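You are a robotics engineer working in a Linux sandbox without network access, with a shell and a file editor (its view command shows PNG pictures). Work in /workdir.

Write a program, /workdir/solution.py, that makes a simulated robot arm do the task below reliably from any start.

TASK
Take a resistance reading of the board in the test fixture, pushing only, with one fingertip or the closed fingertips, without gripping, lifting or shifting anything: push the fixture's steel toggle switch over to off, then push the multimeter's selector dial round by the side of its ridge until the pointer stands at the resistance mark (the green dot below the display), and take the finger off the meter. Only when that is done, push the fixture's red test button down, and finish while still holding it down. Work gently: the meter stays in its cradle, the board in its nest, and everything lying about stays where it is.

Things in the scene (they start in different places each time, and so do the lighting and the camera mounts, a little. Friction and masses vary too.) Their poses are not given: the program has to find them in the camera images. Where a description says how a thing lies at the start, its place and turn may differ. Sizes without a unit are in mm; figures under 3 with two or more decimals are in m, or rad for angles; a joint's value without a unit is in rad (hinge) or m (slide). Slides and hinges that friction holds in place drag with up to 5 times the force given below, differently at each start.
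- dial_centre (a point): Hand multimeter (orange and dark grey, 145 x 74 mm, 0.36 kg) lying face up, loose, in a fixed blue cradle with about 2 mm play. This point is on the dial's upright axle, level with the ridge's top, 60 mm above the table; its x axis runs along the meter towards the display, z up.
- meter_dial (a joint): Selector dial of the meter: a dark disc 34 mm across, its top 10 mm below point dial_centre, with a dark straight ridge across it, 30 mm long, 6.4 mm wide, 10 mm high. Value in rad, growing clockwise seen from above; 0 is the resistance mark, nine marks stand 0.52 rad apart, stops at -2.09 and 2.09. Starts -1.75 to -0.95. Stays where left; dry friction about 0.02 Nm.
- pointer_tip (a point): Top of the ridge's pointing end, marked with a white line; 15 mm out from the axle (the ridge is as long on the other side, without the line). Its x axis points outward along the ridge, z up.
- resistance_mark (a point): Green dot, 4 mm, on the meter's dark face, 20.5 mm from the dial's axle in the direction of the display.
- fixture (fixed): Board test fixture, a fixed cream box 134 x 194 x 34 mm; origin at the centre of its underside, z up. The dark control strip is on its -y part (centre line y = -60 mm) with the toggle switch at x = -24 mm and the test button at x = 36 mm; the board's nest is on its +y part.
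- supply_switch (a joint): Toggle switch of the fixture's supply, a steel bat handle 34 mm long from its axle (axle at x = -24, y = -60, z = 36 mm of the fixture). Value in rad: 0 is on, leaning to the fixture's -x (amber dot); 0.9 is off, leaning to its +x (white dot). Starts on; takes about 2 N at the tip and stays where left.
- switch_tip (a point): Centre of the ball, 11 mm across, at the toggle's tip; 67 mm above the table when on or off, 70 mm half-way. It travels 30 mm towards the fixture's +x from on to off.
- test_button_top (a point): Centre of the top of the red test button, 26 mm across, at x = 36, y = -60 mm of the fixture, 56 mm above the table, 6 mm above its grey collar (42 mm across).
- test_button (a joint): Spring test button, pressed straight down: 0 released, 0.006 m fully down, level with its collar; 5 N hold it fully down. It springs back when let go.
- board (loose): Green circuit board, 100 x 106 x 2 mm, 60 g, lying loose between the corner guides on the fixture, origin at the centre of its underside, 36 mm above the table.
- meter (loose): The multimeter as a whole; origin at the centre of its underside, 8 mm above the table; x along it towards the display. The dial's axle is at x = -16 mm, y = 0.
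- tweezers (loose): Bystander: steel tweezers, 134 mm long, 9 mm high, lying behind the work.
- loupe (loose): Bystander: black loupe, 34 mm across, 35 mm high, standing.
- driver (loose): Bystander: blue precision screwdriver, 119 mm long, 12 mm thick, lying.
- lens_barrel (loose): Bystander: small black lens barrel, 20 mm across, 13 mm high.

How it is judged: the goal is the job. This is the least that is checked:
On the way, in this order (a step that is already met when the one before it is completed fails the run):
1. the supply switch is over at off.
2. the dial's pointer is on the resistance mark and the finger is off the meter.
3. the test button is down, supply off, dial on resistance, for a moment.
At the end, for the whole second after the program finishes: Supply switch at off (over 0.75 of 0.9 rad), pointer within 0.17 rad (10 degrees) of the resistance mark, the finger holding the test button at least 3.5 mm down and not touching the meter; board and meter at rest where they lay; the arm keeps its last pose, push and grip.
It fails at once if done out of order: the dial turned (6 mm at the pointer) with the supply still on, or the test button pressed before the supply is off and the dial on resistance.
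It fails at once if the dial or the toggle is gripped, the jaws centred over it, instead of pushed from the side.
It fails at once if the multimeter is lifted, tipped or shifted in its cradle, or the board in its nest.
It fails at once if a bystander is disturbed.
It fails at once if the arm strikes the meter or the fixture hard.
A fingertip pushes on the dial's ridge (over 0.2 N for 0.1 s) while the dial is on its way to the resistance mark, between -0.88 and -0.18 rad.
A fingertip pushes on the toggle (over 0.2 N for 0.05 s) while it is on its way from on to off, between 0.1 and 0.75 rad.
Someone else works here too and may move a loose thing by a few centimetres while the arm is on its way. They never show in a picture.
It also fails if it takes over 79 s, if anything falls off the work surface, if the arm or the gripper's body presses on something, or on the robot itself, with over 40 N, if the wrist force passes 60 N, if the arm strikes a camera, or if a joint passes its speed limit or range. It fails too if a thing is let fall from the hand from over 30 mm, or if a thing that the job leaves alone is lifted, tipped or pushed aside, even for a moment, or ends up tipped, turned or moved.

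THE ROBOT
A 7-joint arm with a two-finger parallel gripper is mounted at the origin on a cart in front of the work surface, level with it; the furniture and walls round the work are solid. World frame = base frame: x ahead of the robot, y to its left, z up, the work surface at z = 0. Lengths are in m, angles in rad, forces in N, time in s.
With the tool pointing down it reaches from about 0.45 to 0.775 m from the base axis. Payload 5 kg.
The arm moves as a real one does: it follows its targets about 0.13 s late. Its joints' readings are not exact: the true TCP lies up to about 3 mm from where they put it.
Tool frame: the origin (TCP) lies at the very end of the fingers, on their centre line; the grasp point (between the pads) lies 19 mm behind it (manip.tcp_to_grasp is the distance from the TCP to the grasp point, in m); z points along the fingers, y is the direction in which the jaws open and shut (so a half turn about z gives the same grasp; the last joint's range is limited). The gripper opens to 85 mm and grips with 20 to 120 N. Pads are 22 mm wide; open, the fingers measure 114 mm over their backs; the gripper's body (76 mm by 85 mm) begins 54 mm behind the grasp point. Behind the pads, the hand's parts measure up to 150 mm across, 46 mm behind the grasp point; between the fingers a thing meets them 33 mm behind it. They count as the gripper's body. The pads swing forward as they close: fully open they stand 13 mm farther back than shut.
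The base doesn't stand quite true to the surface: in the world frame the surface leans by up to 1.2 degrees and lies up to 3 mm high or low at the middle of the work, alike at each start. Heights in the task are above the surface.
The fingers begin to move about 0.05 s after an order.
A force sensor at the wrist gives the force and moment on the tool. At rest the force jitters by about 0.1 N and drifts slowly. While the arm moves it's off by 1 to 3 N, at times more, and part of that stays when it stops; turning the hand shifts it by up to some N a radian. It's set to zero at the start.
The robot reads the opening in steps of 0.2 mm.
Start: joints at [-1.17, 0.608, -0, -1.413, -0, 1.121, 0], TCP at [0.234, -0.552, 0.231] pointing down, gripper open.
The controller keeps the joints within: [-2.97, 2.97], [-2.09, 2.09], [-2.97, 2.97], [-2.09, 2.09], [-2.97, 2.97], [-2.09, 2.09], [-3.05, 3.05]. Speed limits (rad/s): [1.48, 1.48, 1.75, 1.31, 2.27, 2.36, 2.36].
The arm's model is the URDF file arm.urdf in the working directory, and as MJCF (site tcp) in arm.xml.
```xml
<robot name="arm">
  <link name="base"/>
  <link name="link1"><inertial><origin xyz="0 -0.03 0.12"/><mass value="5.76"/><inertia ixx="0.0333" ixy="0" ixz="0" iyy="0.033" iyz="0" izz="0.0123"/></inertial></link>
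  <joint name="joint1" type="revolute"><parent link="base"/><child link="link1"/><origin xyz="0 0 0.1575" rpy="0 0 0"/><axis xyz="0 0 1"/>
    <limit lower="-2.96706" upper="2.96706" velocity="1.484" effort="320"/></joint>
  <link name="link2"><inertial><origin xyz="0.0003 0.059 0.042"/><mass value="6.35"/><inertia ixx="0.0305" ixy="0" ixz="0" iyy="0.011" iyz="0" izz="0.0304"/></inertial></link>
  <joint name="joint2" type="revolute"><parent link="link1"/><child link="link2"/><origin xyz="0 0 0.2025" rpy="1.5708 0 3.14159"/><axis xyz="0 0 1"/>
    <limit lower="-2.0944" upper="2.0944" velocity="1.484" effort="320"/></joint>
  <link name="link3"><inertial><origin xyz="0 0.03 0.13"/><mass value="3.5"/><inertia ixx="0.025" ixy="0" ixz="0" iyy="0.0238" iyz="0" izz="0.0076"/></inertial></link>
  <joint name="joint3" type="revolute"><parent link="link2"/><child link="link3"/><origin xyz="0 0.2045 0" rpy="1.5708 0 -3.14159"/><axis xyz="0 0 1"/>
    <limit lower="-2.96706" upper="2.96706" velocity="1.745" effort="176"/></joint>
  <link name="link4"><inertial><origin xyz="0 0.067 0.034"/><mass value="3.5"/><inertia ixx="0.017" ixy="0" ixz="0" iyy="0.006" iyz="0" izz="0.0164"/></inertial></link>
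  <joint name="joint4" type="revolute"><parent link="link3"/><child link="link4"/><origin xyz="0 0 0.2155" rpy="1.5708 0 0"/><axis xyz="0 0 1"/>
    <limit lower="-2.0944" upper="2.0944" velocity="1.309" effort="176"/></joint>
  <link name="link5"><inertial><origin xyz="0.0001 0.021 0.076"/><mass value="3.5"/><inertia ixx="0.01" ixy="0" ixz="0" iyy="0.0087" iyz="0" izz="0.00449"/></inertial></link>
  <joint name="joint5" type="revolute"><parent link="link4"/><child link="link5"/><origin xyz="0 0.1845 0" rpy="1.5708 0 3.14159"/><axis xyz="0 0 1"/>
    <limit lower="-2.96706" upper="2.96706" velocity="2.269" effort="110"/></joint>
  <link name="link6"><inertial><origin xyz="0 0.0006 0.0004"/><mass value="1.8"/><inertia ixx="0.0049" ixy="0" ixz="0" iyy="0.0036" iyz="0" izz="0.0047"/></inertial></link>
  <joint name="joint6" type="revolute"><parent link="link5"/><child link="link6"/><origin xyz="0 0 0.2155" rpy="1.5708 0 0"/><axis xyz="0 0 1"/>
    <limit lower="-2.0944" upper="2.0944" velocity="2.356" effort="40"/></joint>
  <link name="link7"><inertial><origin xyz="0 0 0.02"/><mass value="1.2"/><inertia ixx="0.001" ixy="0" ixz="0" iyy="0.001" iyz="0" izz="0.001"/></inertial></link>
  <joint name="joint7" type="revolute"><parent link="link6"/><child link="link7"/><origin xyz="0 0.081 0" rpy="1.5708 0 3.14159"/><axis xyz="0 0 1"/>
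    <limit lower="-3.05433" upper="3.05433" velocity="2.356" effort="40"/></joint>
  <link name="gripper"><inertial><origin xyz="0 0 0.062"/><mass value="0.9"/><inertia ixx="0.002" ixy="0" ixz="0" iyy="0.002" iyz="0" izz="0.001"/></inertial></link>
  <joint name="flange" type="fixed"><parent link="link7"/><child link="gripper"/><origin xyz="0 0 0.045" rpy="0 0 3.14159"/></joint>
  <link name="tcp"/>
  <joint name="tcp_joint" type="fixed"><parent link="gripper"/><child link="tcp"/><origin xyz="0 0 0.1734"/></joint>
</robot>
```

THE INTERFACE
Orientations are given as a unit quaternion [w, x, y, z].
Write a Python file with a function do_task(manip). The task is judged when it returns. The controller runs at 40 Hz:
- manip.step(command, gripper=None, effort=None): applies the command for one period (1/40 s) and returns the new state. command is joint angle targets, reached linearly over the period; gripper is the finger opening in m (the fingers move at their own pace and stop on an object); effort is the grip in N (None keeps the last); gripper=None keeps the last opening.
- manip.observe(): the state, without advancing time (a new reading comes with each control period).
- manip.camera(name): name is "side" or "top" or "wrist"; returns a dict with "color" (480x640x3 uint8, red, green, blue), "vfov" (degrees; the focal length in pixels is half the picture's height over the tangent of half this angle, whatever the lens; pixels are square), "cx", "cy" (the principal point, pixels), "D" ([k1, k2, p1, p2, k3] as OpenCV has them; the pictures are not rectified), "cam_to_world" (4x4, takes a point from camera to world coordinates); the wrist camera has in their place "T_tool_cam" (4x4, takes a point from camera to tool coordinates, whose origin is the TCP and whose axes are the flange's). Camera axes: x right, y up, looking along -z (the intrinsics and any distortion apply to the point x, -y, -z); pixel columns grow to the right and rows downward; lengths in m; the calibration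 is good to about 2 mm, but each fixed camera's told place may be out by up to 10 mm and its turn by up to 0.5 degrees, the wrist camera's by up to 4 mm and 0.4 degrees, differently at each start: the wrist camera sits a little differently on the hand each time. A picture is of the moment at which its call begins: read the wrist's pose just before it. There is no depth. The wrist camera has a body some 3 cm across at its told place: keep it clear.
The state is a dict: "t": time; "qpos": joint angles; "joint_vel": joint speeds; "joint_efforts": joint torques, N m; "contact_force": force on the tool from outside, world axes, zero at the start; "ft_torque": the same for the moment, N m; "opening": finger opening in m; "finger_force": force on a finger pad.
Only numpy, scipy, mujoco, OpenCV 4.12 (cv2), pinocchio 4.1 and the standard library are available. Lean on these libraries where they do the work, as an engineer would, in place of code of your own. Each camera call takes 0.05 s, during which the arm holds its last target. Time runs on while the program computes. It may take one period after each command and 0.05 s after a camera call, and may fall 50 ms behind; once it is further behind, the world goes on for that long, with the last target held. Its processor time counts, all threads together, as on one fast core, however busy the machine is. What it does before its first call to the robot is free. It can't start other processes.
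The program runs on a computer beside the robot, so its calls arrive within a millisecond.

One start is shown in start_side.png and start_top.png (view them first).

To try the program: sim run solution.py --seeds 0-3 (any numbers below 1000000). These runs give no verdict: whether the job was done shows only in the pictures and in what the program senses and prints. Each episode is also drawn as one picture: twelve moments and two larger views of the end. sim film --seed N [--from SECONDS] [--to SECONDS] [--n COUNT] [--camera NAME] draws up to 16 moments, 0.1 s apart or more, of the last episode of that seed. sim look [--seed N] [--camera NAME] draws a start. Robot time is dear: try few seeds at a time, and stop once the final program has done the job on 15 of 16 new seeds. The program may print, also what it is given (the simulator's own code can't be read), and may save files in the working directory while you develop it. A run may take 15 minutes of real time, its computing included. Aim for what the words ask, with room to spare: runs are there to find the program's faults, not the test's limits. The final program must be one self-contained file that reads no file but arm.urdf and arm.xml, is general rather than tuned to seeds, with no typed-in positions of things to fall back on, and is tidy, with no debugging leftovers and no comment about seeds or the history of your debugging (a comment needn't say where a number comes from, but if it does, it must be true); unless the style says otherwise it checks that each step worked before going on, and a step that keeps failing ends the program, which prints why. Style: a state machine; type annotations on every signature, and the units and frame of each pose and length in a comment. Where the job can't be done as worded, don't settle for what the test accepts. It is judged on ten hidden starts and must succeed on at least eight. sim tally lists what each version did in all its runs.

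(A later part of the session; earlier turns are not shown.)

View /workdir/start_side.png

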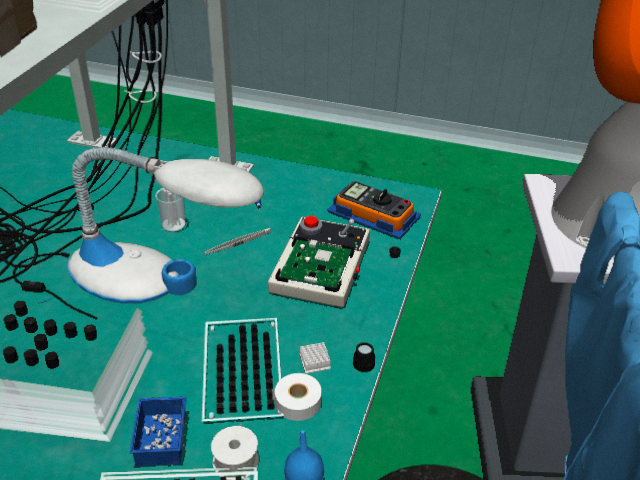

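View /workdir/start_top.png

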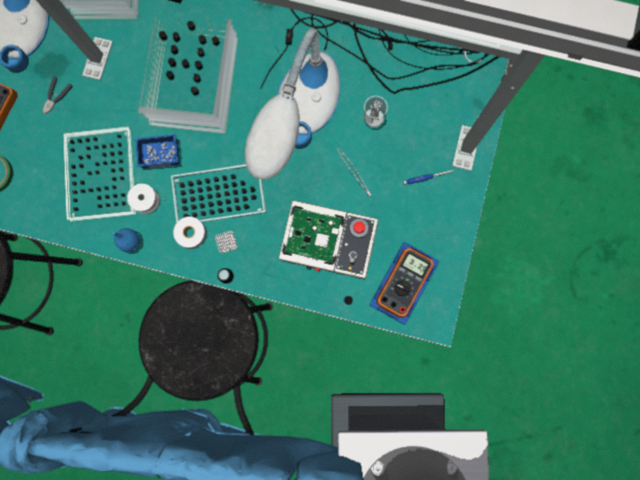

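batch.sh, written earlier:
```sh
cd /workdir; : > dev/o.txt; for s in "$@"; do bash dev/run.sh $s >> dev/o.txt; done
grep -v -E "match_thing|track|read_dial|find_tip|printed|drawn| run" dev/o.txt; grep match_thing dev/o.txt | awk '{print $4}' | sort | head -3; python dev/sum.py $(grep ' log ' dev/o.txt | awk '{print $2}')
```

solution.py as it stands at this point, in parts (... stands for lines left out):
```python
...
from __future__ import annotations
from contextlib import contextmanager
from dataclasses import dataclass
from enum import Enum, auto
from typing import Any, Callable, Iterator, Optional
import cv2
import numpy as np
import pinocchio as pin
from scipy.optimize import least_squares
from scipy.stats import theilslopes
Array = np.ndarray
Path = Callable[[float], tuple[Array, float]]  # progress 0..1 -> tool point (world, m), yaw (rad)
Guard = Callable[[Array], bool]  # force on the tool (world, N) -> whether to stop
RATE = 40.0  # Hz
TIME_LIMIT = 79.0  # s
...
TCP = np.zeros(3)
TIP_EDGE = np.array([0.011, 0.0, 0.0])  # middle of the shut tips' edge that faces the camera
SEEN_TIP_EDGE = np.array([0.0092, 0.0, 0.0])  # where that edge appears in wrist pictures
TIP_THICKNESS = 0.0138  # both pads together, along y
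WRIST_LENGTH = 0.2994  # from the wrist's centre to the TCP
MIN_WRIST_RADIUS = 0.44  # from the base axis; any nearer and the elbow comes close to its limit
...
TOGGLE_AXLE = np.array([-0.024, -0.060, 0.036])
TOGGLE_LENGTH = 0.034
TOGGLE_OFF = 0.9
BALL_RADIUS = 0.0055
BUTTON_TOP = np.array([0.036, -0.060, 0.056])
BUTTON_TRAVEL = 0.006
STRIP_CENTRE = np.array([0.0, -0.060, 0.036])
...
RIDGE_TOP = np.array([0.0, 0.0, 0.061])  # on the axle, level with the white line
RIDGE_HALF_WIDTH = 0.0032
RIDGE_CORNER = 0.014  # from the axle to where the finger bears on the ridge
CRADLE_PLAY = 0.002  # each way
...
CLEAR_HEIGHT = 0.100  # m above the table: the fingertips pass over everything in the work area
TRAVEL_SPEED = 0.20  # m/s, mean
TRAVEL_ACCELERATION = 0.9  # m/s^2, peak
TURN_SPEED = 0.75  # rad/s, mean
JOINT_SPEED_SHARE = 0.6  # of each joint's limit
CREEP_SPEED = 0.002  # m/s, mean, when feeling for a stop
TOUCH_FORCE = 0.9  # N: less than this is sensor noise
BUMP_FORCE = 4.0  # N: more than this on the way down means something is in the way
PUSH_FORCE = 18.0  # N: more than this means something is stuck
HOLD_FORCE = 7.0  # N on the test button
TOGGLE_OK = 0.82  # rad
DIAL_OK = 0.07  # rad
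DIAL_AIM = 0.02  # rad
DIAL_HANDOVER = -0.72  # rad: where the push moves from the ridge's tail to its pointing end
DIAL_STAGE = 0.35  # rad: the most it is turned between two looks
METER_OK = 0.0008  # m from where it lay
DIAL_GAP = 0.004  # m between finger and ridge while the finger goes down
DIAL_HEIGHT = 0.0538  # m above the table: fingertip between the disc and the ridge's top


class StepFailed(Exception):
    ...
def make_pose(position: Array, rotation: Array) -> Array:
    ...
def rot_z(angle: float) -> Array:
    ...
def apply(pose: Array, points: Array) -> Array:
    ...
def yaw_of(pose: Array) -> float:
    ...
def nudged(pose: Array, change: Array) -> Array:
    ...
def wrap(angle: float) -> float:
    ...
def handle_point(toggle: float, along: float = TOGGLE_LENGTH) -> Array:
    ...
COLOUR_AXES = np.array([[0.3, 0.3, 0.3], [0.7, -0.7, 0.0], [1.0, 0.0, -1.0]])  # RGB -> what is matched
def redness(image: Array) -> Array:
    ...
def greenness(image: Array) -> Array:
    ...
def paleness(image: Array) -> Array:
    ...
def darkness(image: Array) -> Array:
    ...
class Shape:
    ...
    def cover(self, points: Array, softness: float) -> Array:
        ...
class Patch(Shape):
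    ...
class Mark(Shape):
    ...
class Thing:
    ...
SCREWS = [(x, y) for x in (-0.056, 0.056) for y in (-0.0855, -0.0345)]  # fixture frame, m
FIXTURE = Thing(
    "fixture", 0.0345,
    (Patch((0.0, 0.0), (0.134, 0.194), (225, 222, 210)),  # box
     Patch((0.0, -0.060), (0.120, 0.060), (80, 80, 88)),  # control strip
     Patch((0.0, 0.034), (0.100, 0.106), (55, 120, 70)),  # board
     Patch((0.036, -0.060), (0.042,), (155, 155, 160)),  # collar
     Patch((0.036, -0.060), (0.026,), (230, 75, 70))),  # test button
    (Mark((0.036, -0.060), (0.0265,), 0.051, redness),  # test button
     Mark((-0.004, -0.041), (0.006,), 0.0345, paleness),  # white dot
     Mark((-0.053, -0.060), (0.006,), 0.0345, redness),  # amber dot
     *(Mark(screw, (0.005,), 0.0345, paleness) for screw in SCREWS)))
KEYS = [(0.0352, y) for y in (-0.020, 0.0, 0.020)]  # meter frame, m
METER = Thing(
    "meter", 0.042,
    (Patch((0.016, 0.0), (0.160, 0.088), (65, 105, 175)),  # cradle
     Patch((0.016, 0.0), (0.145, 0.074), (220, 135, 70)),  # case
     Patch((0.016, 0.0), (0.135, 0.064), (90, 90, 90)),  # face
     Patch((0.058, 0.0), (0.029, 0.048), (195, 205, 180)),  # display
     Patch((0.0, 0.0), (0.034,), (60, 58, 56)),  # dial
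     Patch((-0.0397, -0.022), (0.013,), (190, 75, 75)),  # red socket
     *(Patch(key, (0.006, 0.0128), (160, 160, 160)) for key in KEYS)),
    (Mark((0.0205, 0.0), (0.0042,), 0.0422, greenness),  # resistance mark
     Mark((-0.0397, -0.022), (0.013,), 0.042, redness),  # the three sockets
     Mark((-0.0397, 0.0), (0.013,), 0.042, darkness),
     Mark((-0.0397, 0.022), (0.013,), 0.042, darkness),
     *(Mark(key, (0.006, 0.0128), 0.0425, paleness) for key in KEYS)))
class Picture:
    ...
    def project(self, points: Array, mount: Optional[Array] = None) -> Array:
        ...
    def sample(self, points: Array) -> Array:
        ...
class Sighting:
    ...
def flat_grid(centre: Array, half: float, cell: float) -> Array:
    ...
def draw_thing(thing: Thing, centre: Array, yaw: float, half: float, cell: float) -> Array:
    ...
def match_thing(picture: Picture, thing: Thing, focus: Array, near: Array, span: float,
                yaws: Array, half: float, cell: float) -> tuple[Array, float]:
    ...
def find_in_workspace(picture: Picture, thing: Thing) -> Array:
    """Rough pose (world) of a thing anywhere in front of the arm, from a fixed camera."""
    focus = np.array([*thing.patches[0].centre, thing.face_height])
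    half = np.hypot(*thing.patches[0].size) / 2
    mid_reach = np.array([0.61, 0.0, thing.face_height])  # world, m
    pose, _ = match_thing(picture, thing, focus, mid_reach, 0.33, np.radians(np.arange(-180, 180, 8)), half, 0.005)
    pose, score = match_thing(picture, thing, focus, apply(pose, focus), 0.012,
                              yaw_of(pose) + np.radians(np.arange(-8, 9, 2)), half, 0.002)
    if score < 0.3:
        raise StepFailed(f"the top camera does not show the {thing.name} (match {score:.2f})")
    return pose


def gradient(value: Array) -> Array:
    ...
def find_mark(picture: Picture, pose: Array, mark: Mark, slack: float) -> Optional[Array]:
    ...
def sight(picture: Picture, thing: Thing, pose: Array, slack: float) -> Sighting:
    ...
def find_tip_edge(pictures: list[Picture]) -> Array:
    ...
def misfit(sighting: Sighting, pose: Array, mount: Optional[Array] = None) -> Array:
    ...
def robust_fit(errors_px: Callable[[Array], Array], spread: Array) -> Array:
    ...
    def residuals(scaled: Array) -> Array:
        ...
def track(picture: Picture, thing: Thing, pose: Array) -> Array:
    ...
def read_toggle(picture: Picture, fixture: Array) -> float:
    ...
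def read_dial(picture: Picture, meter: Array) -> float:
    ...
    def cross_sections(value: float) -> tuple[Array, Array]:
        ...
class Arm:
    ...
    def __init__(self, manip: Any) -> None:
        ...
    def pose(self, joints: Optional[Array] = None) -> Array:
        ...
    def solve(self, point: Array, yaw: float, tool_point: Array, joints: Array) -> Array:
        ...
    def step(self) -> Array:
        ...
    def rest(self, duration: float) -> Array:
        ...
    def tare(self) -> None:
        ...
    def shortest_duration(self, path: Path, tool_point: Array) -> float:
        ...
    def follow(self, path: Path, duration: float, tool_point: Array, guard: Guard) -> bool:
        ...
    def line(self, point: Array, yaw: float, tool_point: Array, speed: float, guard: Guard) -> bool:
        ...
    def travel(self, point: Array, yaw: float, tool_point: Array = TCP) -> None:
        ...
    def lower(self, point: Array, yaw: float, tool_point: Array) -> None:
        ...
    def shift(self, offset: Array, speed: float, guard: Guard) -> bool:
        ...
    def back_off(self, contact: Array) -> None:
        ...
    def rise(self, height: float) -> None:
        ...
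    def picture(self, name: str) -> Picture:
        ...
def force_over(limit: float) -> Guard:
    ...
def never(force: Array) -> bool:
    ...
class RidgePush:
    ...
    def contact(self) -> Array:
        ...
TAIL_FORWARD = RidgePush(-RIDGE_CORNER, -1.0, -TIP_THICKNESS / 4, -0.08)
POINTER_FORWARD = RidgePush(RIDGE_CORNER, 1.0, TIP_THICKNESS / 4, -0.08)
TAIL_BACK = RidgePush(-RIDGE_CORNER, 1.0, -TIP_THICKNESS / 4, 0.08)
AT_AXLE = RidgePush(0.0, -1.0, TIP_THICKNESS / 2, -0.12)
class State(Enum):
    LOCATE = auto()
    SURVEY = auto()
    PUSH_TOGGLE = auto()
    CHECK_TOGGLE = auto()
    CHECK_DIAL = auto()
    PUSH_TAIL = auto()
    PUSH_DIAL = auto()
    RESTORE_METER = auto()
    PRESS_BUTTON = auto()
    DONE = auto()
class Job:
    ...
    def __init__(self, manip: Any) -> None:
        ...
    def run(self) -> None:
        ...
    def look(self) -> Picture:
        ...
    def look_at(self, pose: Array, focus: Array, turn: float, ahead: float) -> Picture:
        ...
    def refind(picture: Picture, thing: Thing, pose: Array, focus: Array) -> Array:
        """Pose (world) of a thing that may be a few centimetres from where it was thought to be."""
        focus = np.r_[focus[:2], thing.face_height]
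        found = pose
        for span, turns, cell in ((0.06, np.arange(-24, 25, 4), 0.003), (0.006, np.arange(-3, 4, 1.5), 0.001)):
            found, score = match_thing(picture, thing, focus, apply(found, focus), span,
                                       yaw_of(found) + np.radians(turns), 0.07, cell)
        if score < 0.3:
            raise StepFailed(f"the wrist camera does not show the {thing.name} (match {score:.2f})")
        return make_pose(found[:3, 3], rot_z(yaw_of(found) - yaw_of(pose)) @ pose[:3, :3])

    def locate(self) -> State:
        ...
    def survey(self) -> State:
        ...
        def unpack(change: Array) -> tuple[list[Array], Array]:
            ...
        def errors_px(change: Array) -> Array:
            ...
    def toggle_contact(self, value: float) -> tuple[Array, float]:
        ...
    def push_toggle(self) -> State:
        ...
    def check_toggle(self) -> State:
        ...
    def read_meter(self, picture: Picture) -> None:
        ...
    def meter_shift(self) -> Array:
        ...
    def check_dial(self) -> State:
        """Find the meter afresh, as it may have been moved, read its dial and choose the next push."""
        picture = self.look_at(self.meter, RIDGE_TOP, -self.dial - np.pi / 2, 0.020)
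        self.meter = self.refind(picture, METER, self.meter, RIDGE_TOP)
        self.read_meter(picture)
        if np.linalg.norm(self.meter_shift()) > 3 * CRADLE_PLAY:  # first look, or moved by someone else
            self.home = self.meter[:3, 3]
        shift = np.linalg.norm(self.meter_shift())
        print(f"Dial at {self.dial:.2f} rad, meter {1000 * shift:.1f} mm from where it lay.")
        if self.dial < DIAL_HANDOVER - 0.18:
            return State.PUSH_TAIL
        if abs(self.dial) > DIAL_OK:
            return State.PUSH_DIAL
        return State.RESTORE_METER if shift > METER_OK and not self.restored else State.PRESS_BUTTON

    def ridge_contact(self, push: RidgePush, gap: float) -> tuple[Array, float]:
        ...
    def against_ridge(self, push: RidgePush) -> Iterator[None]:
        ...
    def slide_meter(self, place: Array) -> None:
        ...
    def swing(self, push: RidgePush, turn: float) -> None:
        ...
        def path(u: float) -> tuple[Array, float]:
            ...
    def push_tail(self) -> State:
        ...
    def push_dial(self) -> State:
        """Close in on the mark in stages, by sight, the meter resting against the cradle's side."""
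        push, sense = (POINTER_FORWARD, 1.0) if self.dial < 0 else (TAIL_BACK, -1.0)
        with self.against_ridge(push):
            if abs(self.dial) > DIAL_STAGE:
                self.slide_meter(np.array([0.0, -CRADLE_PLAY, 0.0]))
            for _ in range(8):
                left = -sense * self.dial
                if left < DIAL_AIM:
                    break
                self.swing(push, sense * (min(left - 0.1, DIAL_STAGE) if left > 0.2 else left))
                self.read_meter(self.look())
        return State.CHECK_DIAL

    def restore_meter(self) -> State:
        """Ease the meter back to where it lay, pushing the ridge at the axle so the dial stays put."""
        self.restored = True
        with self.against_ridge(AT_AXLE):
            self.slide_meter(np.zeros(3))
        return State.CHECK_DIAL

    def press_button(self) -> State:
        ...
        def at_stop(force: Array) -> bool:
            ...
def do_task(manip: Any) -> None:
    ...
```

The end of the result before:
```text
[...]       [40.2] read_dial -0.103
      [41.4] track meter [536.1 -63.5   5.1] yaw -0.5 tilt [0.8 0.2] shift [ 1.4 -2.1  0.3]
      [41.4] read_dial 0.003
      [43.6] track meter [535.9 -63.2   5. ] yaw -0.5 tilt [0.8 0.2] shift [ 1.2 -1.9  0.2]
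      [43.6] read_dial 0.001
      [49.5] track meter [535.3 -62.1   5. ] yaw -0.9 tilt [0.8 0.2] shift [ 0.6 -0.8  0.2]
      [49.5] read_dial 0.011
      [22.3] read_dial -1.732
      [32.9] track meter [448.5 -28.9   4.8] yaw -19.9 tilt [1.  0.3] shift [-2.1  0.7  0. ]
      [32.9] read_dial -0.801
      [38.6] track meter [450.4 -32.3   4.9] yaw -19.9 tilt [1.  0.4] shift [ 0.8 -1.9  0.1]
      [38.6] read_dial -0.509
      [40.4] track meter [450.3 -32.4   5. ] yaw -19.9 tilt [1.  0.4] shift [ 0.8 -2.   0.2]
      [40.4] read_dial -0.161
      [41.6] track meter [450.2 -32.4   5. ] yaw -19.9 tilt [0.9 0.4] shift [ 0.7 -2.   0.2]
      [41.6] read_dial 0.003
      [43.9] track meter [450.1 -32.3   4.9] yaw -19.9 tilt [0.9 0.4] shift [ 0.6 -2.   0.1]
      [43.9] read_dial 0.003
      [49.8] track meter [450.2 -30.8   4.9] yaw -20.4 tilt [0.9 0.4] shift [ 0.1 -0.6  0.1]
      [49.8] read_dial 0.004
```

```bash
cd /workdir; python - <<'E'
s=open('solution.py').read()
def rep(a,b):
    global s
    assert a in s,a
    s=s.replace(a,b)
rep("DIAL_HANDOVER = -0.72","DIAL_HANDOVER = -0.62")
rep("DIAL_HANDOVER - 0.18","DIAL_HANDOVER - 0.28")
rep("                self.slide_meter(np.array([0.0, -CRADLE_PLAY, 0.0]))","                self.slide_meter(CRADLE_PLAY * np.array([-0.4, -1.0, 0.0]))  # it creeps forward from there")
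rep("            self.slide_meter(np.zeros(3))","            self.slide_meter(-0.25 * self.meter_shift())  # a little past, as the contact gives")
rep("        return State.RESTORE_METER if shift > METER_OK and not self.restored else State.PRESS_BUTTON\n",
"""        if shift > METER_OK and not self.restored and self.arm.state["t"] < TIME_LIMIT - 16:
            return State.RESTORE_METER
        return State.PRESS_BUTTON
""")
rep('''        if score < 0.3:
            raise StepFailed(f"the wrist''','''        if score < 0.2:
            raise StepFailed(f"the wrist''')
open('solution.py','w').write(s)
E
bash dev/batch.sh 1 101 102 | grep -v -E "robust|fix "; grep -E "shift" dev/o.txt | sed 's/.*shift//' | tr '\n' ' '
```

```text
seed 1: ran (56.78 s, 0.68 s of it while the program computed)
  peaks (forces smoothed over 0.04 s; joint_speed as a share of its limit): {'wrist_N': 10.85, 'joint_speed': 0.52}
    Toggle at 0.90 rad.
    Dial at -1.31 rad, meter 0.0 mm from where it lay.
    Dial at -0.78 rad, meter 2.1 mm from where it lay.
    Dial at -0.01 rad, meter 2.0 mm from where it lay.
    Dial at 0.00 rad, meter 0.3 mm from where it lay.
    Button held 6.2 mm down with 5.1 N.
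    Done after 55.5 s.
    log 54413
seed 101: ran (55.06 s, 0.93 s of it while the program computed)
  peaks (forces smoothed over 0.04 s; joint_speed as a share of its limit): {'wrist_N': 9.77, 'joint_speed': 0.54}
    Toggle at 0.90 rad.
    Dial at -0.97 rad, meter 0.0 mm from where it lay.
    Dial at -0.75 rad, meter 2.2 mm from where it lay.
    Dial at -0.01 rad, meter 1.9 mm from where it lay.
    Dial at -0.00 rad, meter 0.2 mm from where it lay.
    Button held 6.3 mm down with 4.3 N.
    Done after 53.8 s.
    log 77534
seed 102: ran (55.83 s, 0.93 s of it while the program computed)
  peaks (forces smoothed over 0.04 s; joint_speed as a share of its limit): {'wrist_N': 9.18, 'joint_speed': 0.54}
    Toggle at 0.90 rad.
    Dial at -0.95 rad, meter 0.0 mm from where it lay.
    Dial at -0.76 rad, meter 2.3 mm from where it lay.
    Dial at -0.00 rad, meter 2.0 mm from where it lay.
    Dial at -0.01 rad, meter 0.1 mm from where it lay.
    Button held 6.1 mm down with 4.4 N.
    Done after 54.5 s.
    log 55453
0.39
0.40
0.41
54413 | push_toggle Fh 8.2 Fz -4.5..5.8 | push_tail Fh 9.3 Fz -1.3..0.9 | push_dial Fh 9.6 Fz -1.0..3.3 | restore_meter Fh 2.0 Fz -0.6..1.6 | press_button Fh 3.5 Fz -0.4..11.9 contact 55.7 end 49.7 min 49.6 Fend 5.1 | shift 2.2 dz 0.2 q4 -2.01
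77534 | push_toggle Fh 8.7 Fz -4.6..6.7 | push_tail Fh 7.6 Fz -1.9..1.0 | push_dial Fh 9.4 Fz -1.4..2.7 | restore_meter Fh 1.5 Fz -1.1..1.0 | press_button Fh 2.1 Fz -0.8..10.7 contact 56.4 end 50.5 min 50.3 Fend 4.3 | shift 2.2 dz 0.3 q4 -1.91
55453 | push_toggle Fh 5.3 Fz -1.8..4.1 | push_tail Fh 7.7 Fz -2.0..0.8 | push_dial Fh 9.5 Fz -1.3..2.7 | restore_meter Fh 1.5 Fz -1.2..1.0 | press_button Fh 2.8 Fz -1.0..9.7 contact 56.2 end 50.3 min 50.2 Fend 4.4 | shift 2.3 dz 0.2 q4 -2.01
 [-1.9  1.  -0.1]  [ 0.2 -2.  -0. ]  [ 0.2 -2.1  0.1]  [ 0.1 -2.2  0.2]  [ 0.  -2.   0.2]  [ 0.1 -0.3  0.1]  [-2.   0.7 -0.1]  [ 0.4 -1.9  0. ]  [ 0.4 -2.1  0.2]  [ 0.4 -2.1  0.3]  [ 0.2 -1.9  0.2]  [ 0.  -0.2  0.1]  [-2.1  0.9  0. ]  [ 0.2 -1.9  0. ]  [ 0.2 -2.   0.2]  [ 0.2 -2.1  0.2]  [ 0.  -2.   0.1]  [ 0.1 -0.1  0.2]
```

```bash
cd /workdir; cat solution.py > dev/p3.py; cat >> dev/p3.py <<'E'
def do_task(manip):
    cv2.setNumThreads(1); j=Job(manip); g=globals(); rd=read_dial; st={'n':0,'bias':0}
    ct,pd=j.check_toggle,j.push_dial
    def a():
        r=ct(); j.meter=nudged(j.meter,np.array([-.03,.03,0,0,0,-.15])); return r
    def b():
        st['n']+=1; st['bias']=-.2 if st['n']==1 else 0
        try: return pd()
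        finally: st['bias']=0
    g['read_dial']=lambda p,m: rd(p,m)+st['bias']; j.check_toggle=a; j.push_dial=b; j.run()
E
sim run dev/p3.py --seeds 111; awk 'length>120' solution.py; python - <<'E'
import ast
t=ast.parse(open('solution.py').read())
for f in ast.walk(t):
    if isinstance(f,ast.FunctionDef) and (f.returns is None or any(a.annotation is None and a.arg!='self' for a in f.args.args)): print('unannotated',f.name)
src=open('solution.py').read()
import re
for n in re.findall(r'^([A-Z_]+) =',src,re.M)+re.findall(r'def (\w+)',src):
    if len(re.findall(r'\b'+n+r'\b',src))<2: print('unused',n)
E
sim run solution.py --seeds 300-307 | grep -v -E "printed|drawn"
```

```text
seed 111: ran (67.77 s, 0.94 s of it while the program computed)
  peaks (forces smoothed over 0.04 s; joint_speed as a share of its limit): {'wrist_N': 10.27, 'joint_speed': 0.58}
  printed:
    Toggle at 0.90 rad.
    Dial at -1.55 rad, meter 0.0 mm from where it lay.
    Dial at -0.72 rad, meter 2.2 mm from where it lay.
    Dial at 0.20 rad, meter 2.3 mm from where it lay.
    Dial at -0.00 rad, meter 2.2 mm from where it lay.
    Dial at -0.01 rad, meter 0.1 mm from where it lay.
    Button held 6.3 mm down with 4.9 N.
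    Done after 66.5 s.
seed 111 drawn, picture: /workdir/pics/film_45_111.png
1 run
unused do_task
seed 300: ran (57.36 s, 0.86 s of it while the program computed)
  peaks (forces smoothed over 0.04 s; joint_speed as a share of its limit): {'wrist_N': 9.37, 'joint_speed': 0.54}
    Toggle at 0.90 rad.
    Dial at -1.34 rad, meter 0.0 mm from where it lay.
    Dial at -0.69 rad, meter 2.1 mm from where it lay.
    Dial at -0.00 rad, meter 2.2 mm from where it lay.
    Dial at 0.00 rad, meter 0.2 mm from where it lay.
    Button held 6.2 mm down with 4.8 N.
    Done after 56.1 s.
seed 301: ran (58.08 s, 0.88 s of it while the program computed)
  peaks (forces smoothed over 0.04 s; joint_speed as a share of its limit): {'wrist_N': 9.55, 'joint_speed': 0.52}
    Toggle at 0.91 rad.
    Dial at -1.74 rad, meter 0.0 mm from where it lay.
    Dial at -0.73 rad, meter 2.1 mm from where it lay.
    Dial at -0.00 rad, meter 1.9 mm from where it lay.
    Dial at -0.01 rad, meter 0.2 mm from where it lay.
    Button held 6.0 mm down with 4.6 N.
    Done after 56.8 s.
seed 302: ran (55.86 s, 0.83 s of it while the program computed)
  peaks (forces smoothed over 0.04 s; joint_speed as a share of its limit): {'wrist_N': 10.13, 'joint_speed': 0.53}
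    Toggle at 0.90 rad.
    Dial at -1.07 rad, meter 0.0 mm from where it lay.
    Dial at -0.77 rad, meter 2.2 mm from where it lay.
    Dial at 0.00 rad, meter 2.0 mm from where it lay.
    Dial at -0.01 rad, meter 0.3 mm from where it lay.
    Button held 5.9 mm down with 4.6 N.
    Done after 54.6 s.
seed 303: ran (59.31 s, 0.91 s of it while the program computed)
  peaks (forces smoothed over 0.04 s; joint_speed as a share of its limit): {'wrist_N': 10.6, 'joint_speed': 0.56}
    Toggle at 0.91 rad.
    Dial at -1.59 rad, meter 0.0 mm from where it lay.
    Dial at -0.78 rad, meter 2.2 mm from where it lay.
    Dial at -0.01 rad, meter 1.8 mm from where it lay.
    Dial at -0.00 rad, meter 0.4 mm from where it lay.
    Button held 6.1 mm down with 4.9 N.
    Done after 58.0 s.
seed 304: ran (57.42 s, 0.87 s of it while the program computed)
  peaks (forces smoothed over 0.04 s; joint_speed as a share of its limit): {'wrist_N': 9.6, 'joint_speed': 0.52}
    Toggle at 0.91 rad.
    Dial at -1.48 rad, meter 0.0 mm from where it lay.
    Dial at -0.71 rad, meter 2.2 mm from where it lay.
    Dial at -0.00 rad, meter 2.1 mm from where it lay.
    Dial at -0.00 rad, meter 0.1 mm from where it lay.
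    Button held 5.8 mm down with 4.8 N.
    Done after 56.1 s.
seed 305: ran (58.5 s, 0.9 s of it while the program computed)
  peaks (forces smoothed over 0.04 s; joint_speed as a share of its limit): {'wrist_N': 10.77, 'joint_speed': 0.51}
    Toggle at 0.90 rad.
    Dial at -1.67 rad, meter 0.0 mm from where it lay.
    Dial at -0.76 rad, meter 2.3 mm from where it lay.
    Dial at -0.00 rad, meter 2.1 mm from where it lay.
    Dial at -0.01 rad, meter 0.1 mm from where it lay.
    Button held 6.1 mm down with 5.2 N.
    Done after 57.2 s.
seed 306: ran (58.23 s, 0.82 s of it while the program computed)
  peaks (forces smoothed over 0.04 s; joint_speed as a share of its limit): {'wrist_N': 10.28, 'joint_speed': 0.52}
    Toggle at 0.90 rad.
    Dial at -1.74 rad, meter 0.0 mm from where it lay.
    Dial at -0.70 rad, meter 2.1 mm from where it lay.
    Dial at -0.01 rad, meter 2.1 mm from where it lay.
    Dial at -0.00 rad, meter 0.1 mm from where it lay.
    Button held 6.3 mm down with 5.1 N.
    Done after 56.9 s.
seed 307: ran (57.73 s, 0.85 s of it while the program computed)
  peaks (forces smoothed over 0.04 s; joint_speed as a share of its limit): {'wrist_N': 9.2, 'joint_speed': 0.52}
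    Toggle at 0.90 rad.
    Dial at -1.55 rad, meter 0.0 mm from where it lay.
    Dial at -0.69 rad, meter 2.1 mm from where it lay.
    Dial at 0.00 rad, meter 2.2 mm from where it lay.
    Dial at 0.00 rad, meter 0.2 mm from where it lay.
    Button held 6.2 mm down with 4.6 N.
    Done after 56.4 s.
8 run
```

```bash
cd /workdir; sim run solution.py --seeds 308-315 | grep -v -E "printed|drawn"; sim tally | tail -5; sim film --seed 315 --from 24 --to 52 --n 16 --camera wrist; cp $(ls -t pics/part* | head -1) dev/m.png
```

View /workdir/dev/m.png

```text
seed 308: ran (55.54 s, 0.92 s of it while the program computed)
  peaks (forces smoothed over 0.04 s; joint_speed as a share of its limit): {'wrist_N': 10.45, 'joint_speed': 0.53}
    Toggle at 0.90 rad.
    Dial at -1.13 rad, meter 0.0 mm from where it lay.
    Dial at -0.72 rad, meter 2.1 mm from where it lay.
    Dial at 0.00 rad, meter 2.1 mm from where it lay.
    Dial at 0.00 rad, meter 0.1 mm from where it lay.
    Button held 6.2 mm down with 4.2 N.
    Done after 54.2 s.
seed 309: ran (55.47 s, 0.89 s of it while the program computed)
  peaks (forces smoothed over 0.04 s; joint_speed as a share of its limit): {'wrist_N': 9.83, 'joint_speed': 0.54}
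    Toggle at 0.90 rad.
    Dial at -0.96 rad, meter 0.0 mm from where it lay.
    Dial at -0.74 rad, meter 2.1 mm from where it lay.
    Dial at -0.00 rad, meter 2.1 mm from where it lay.
    Dial at -0.00 rad, meter 0.3 mm from where it lay.
    Button held 6.0 mm down with 4.8 N.
    Done after 54.2 s.
seed 310: ran (56.63 s, 0.88 s of it while the program computed)
  peaks (forces smoothed over 0.04 s; joint_speed as a share of its limit): {'wrist_N': 9.68, 'joint_speed': 0.52}
    Toggle at 0.91 rad.
    Dial at -1.41 rad, meter 0.0 mm from where it lay.
    Dial at -0.69 rad, meter 2.1 mm from where it lay.
    Dial at -0.00 rad, meter 2.1 mm from where it lay.
    Dial at -0.00 rad, meter 0.1 mm from where it lay.
    Button held 6.2 mm down with 4.8 N.
    Done after 55.3 s.
seed 311: ran (58.09 s, 0.82 s of it while the program computed)
  peaks (forces smoothed over 0.04 s; joint_speed as a share of its limit): {'wrist_N': 9.82, 'joint_speed': 0.52}
    Toggle at 0.91 rad.
    Dial at -1.60 rad, meter 0.0 mm from where it lay.
    Dial at -0.79 rad, meter 2.4 mm from where it lay.
    Dial at -0.01 rad, meter 2.0 mm from where it lay.
    Dial at -0.02 rad, meter 0.3 mm from where it lay.
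    Button held 6.1 mm down with 4.4 N.
    Done after 56.8 s.
seed 312: ran (56.63 s, 0.81 s of it while the program computed)
  peaks (forces smoothed over 0.04 s; joint_speed as a share of its limit): {'wrist_N': 10.14, 'joint_speed': 0.53}
    Toggle at 0.90 rad.
    Dial at -0.99 rad, meter 0.0 mm from where it lay.
    Dial at -0.78 rad, meter 2.3 mm from where it lay.
    Dial at 0.00 rad, meter 1.9 mm from where it lay.
    Dial at -0.01 rad, meter 0.2 mm from where it lay.
    Button held 6.3 mm down with 4.9 N.
    Done after 55.3 s.
seed 313: ran (58.53 s, 0.82 s of it while the program computed)
  peaks (forces smoothed over 0.04 s; joint_speed as a share of its limit): {'wrist_N': 9.87, 'joint_speed': 0.51}
    Toggle at 0.91 rad.
    Dial at -1.73 rad, meter 0.0 mm from where it lay.
    Dial at -0.71 rad, meter 2.1 mm from where it lay.
    Dial at -0.00 rad, meter 2.2 mm from where it lay.
    Dial at 0.00 rad, meter 0.1 mm from where it lay.
    Button held 6.2 mm down with 4.6 N.
    Done after 57.2 s.
seed 314: ran (57.35 s, 0.92 s of it while the program computed)
  peaks (forces smoothed over 0.04 s; joint_speed as a share of its limit): {'wrist_N': 10.54, 'joint_speed': 0.52}
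    Toggle at 0.90 rad.
    Dial at -1.03 rad, meter 0.0 mm from where it lay.
    Dial at -0.79 rad, meter 2.4 mm from where it lay.
    Dial at 0.01 rad, meter 1.8 mm from where it lay.
    Dial at 0.00 rad, meter 0.3 mm from where it lay.
    Button held 6.3 mm down with 5.0 N.
    Done after 56.0 s.
seed 315: ran (58.13 s, 0.88 s of it while the program computed)
  peaks (forces smoothed over 0.04 s; joint_speed as a share of its limit): {'wrist_N': 10.43, 'joint_speed': 0.55}
    Toggle at 0.90 rad.
    Dial at -1.44 rad, meter 0.0 mm from where it lay.
    Dial at -0.72 rad, meter 2.0 mm from where it lay.
    Dial at -0.00 rad, meter 2.1 mm from where it lay.
    Dial at -0.01 rad, meter 0.2 mm from where it lay.
    Button held 6.0 mm down with 5.5 N.
    Done after 56.8 s.
8 run
version 10, solution.py: 16 runs, on seeds 200-215; peak wrist force 10 N, highest fall 0 mm, largest shift of a thing to be left alone 3 mm
version 11, dev/dbg.py: 2 runs, on seeds 1,29; peak wrist force 11 N, highest fall 0 mm, largest shift of a thing to be left alone 2 mm
version 12, dev/dbg.py: 3 runs, on seeds 1,101-102; peak wrist force 11 N, highest fall 0 mm, largest shift of a thing to be left alone 1 mm
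version 13, dev/p3.py: 1 runs, on seeds 111; peak wrist force 10 N, highest fall 0 mm, largest shift of a thing to be left alone 1 mm
version 14, solution.py as it stands: 16 runs, on seeds 300-315; peak wrist force 11 N, highest fall 0 mm, largest shift of a thing to be left alone 1 mm
picture: /workdir/pics/part_1_315.png
```

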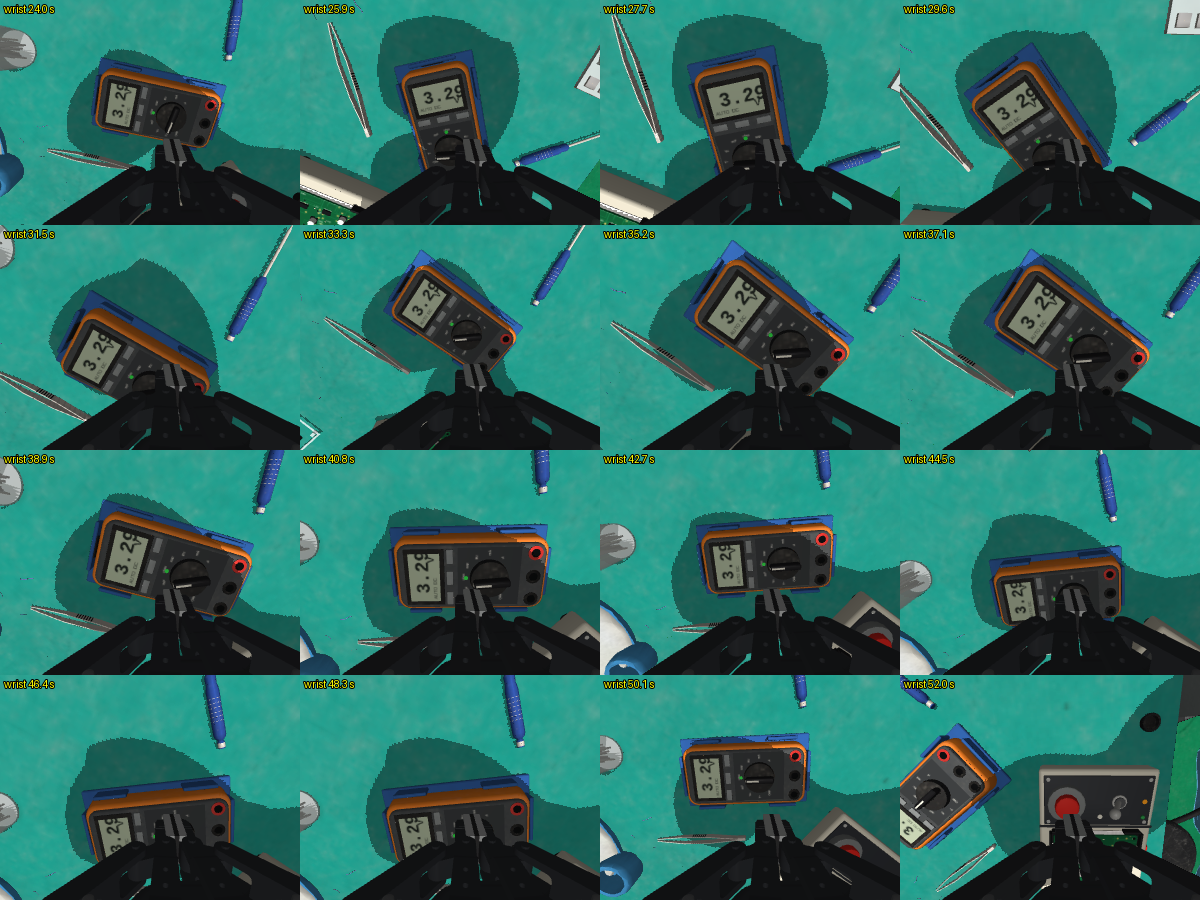

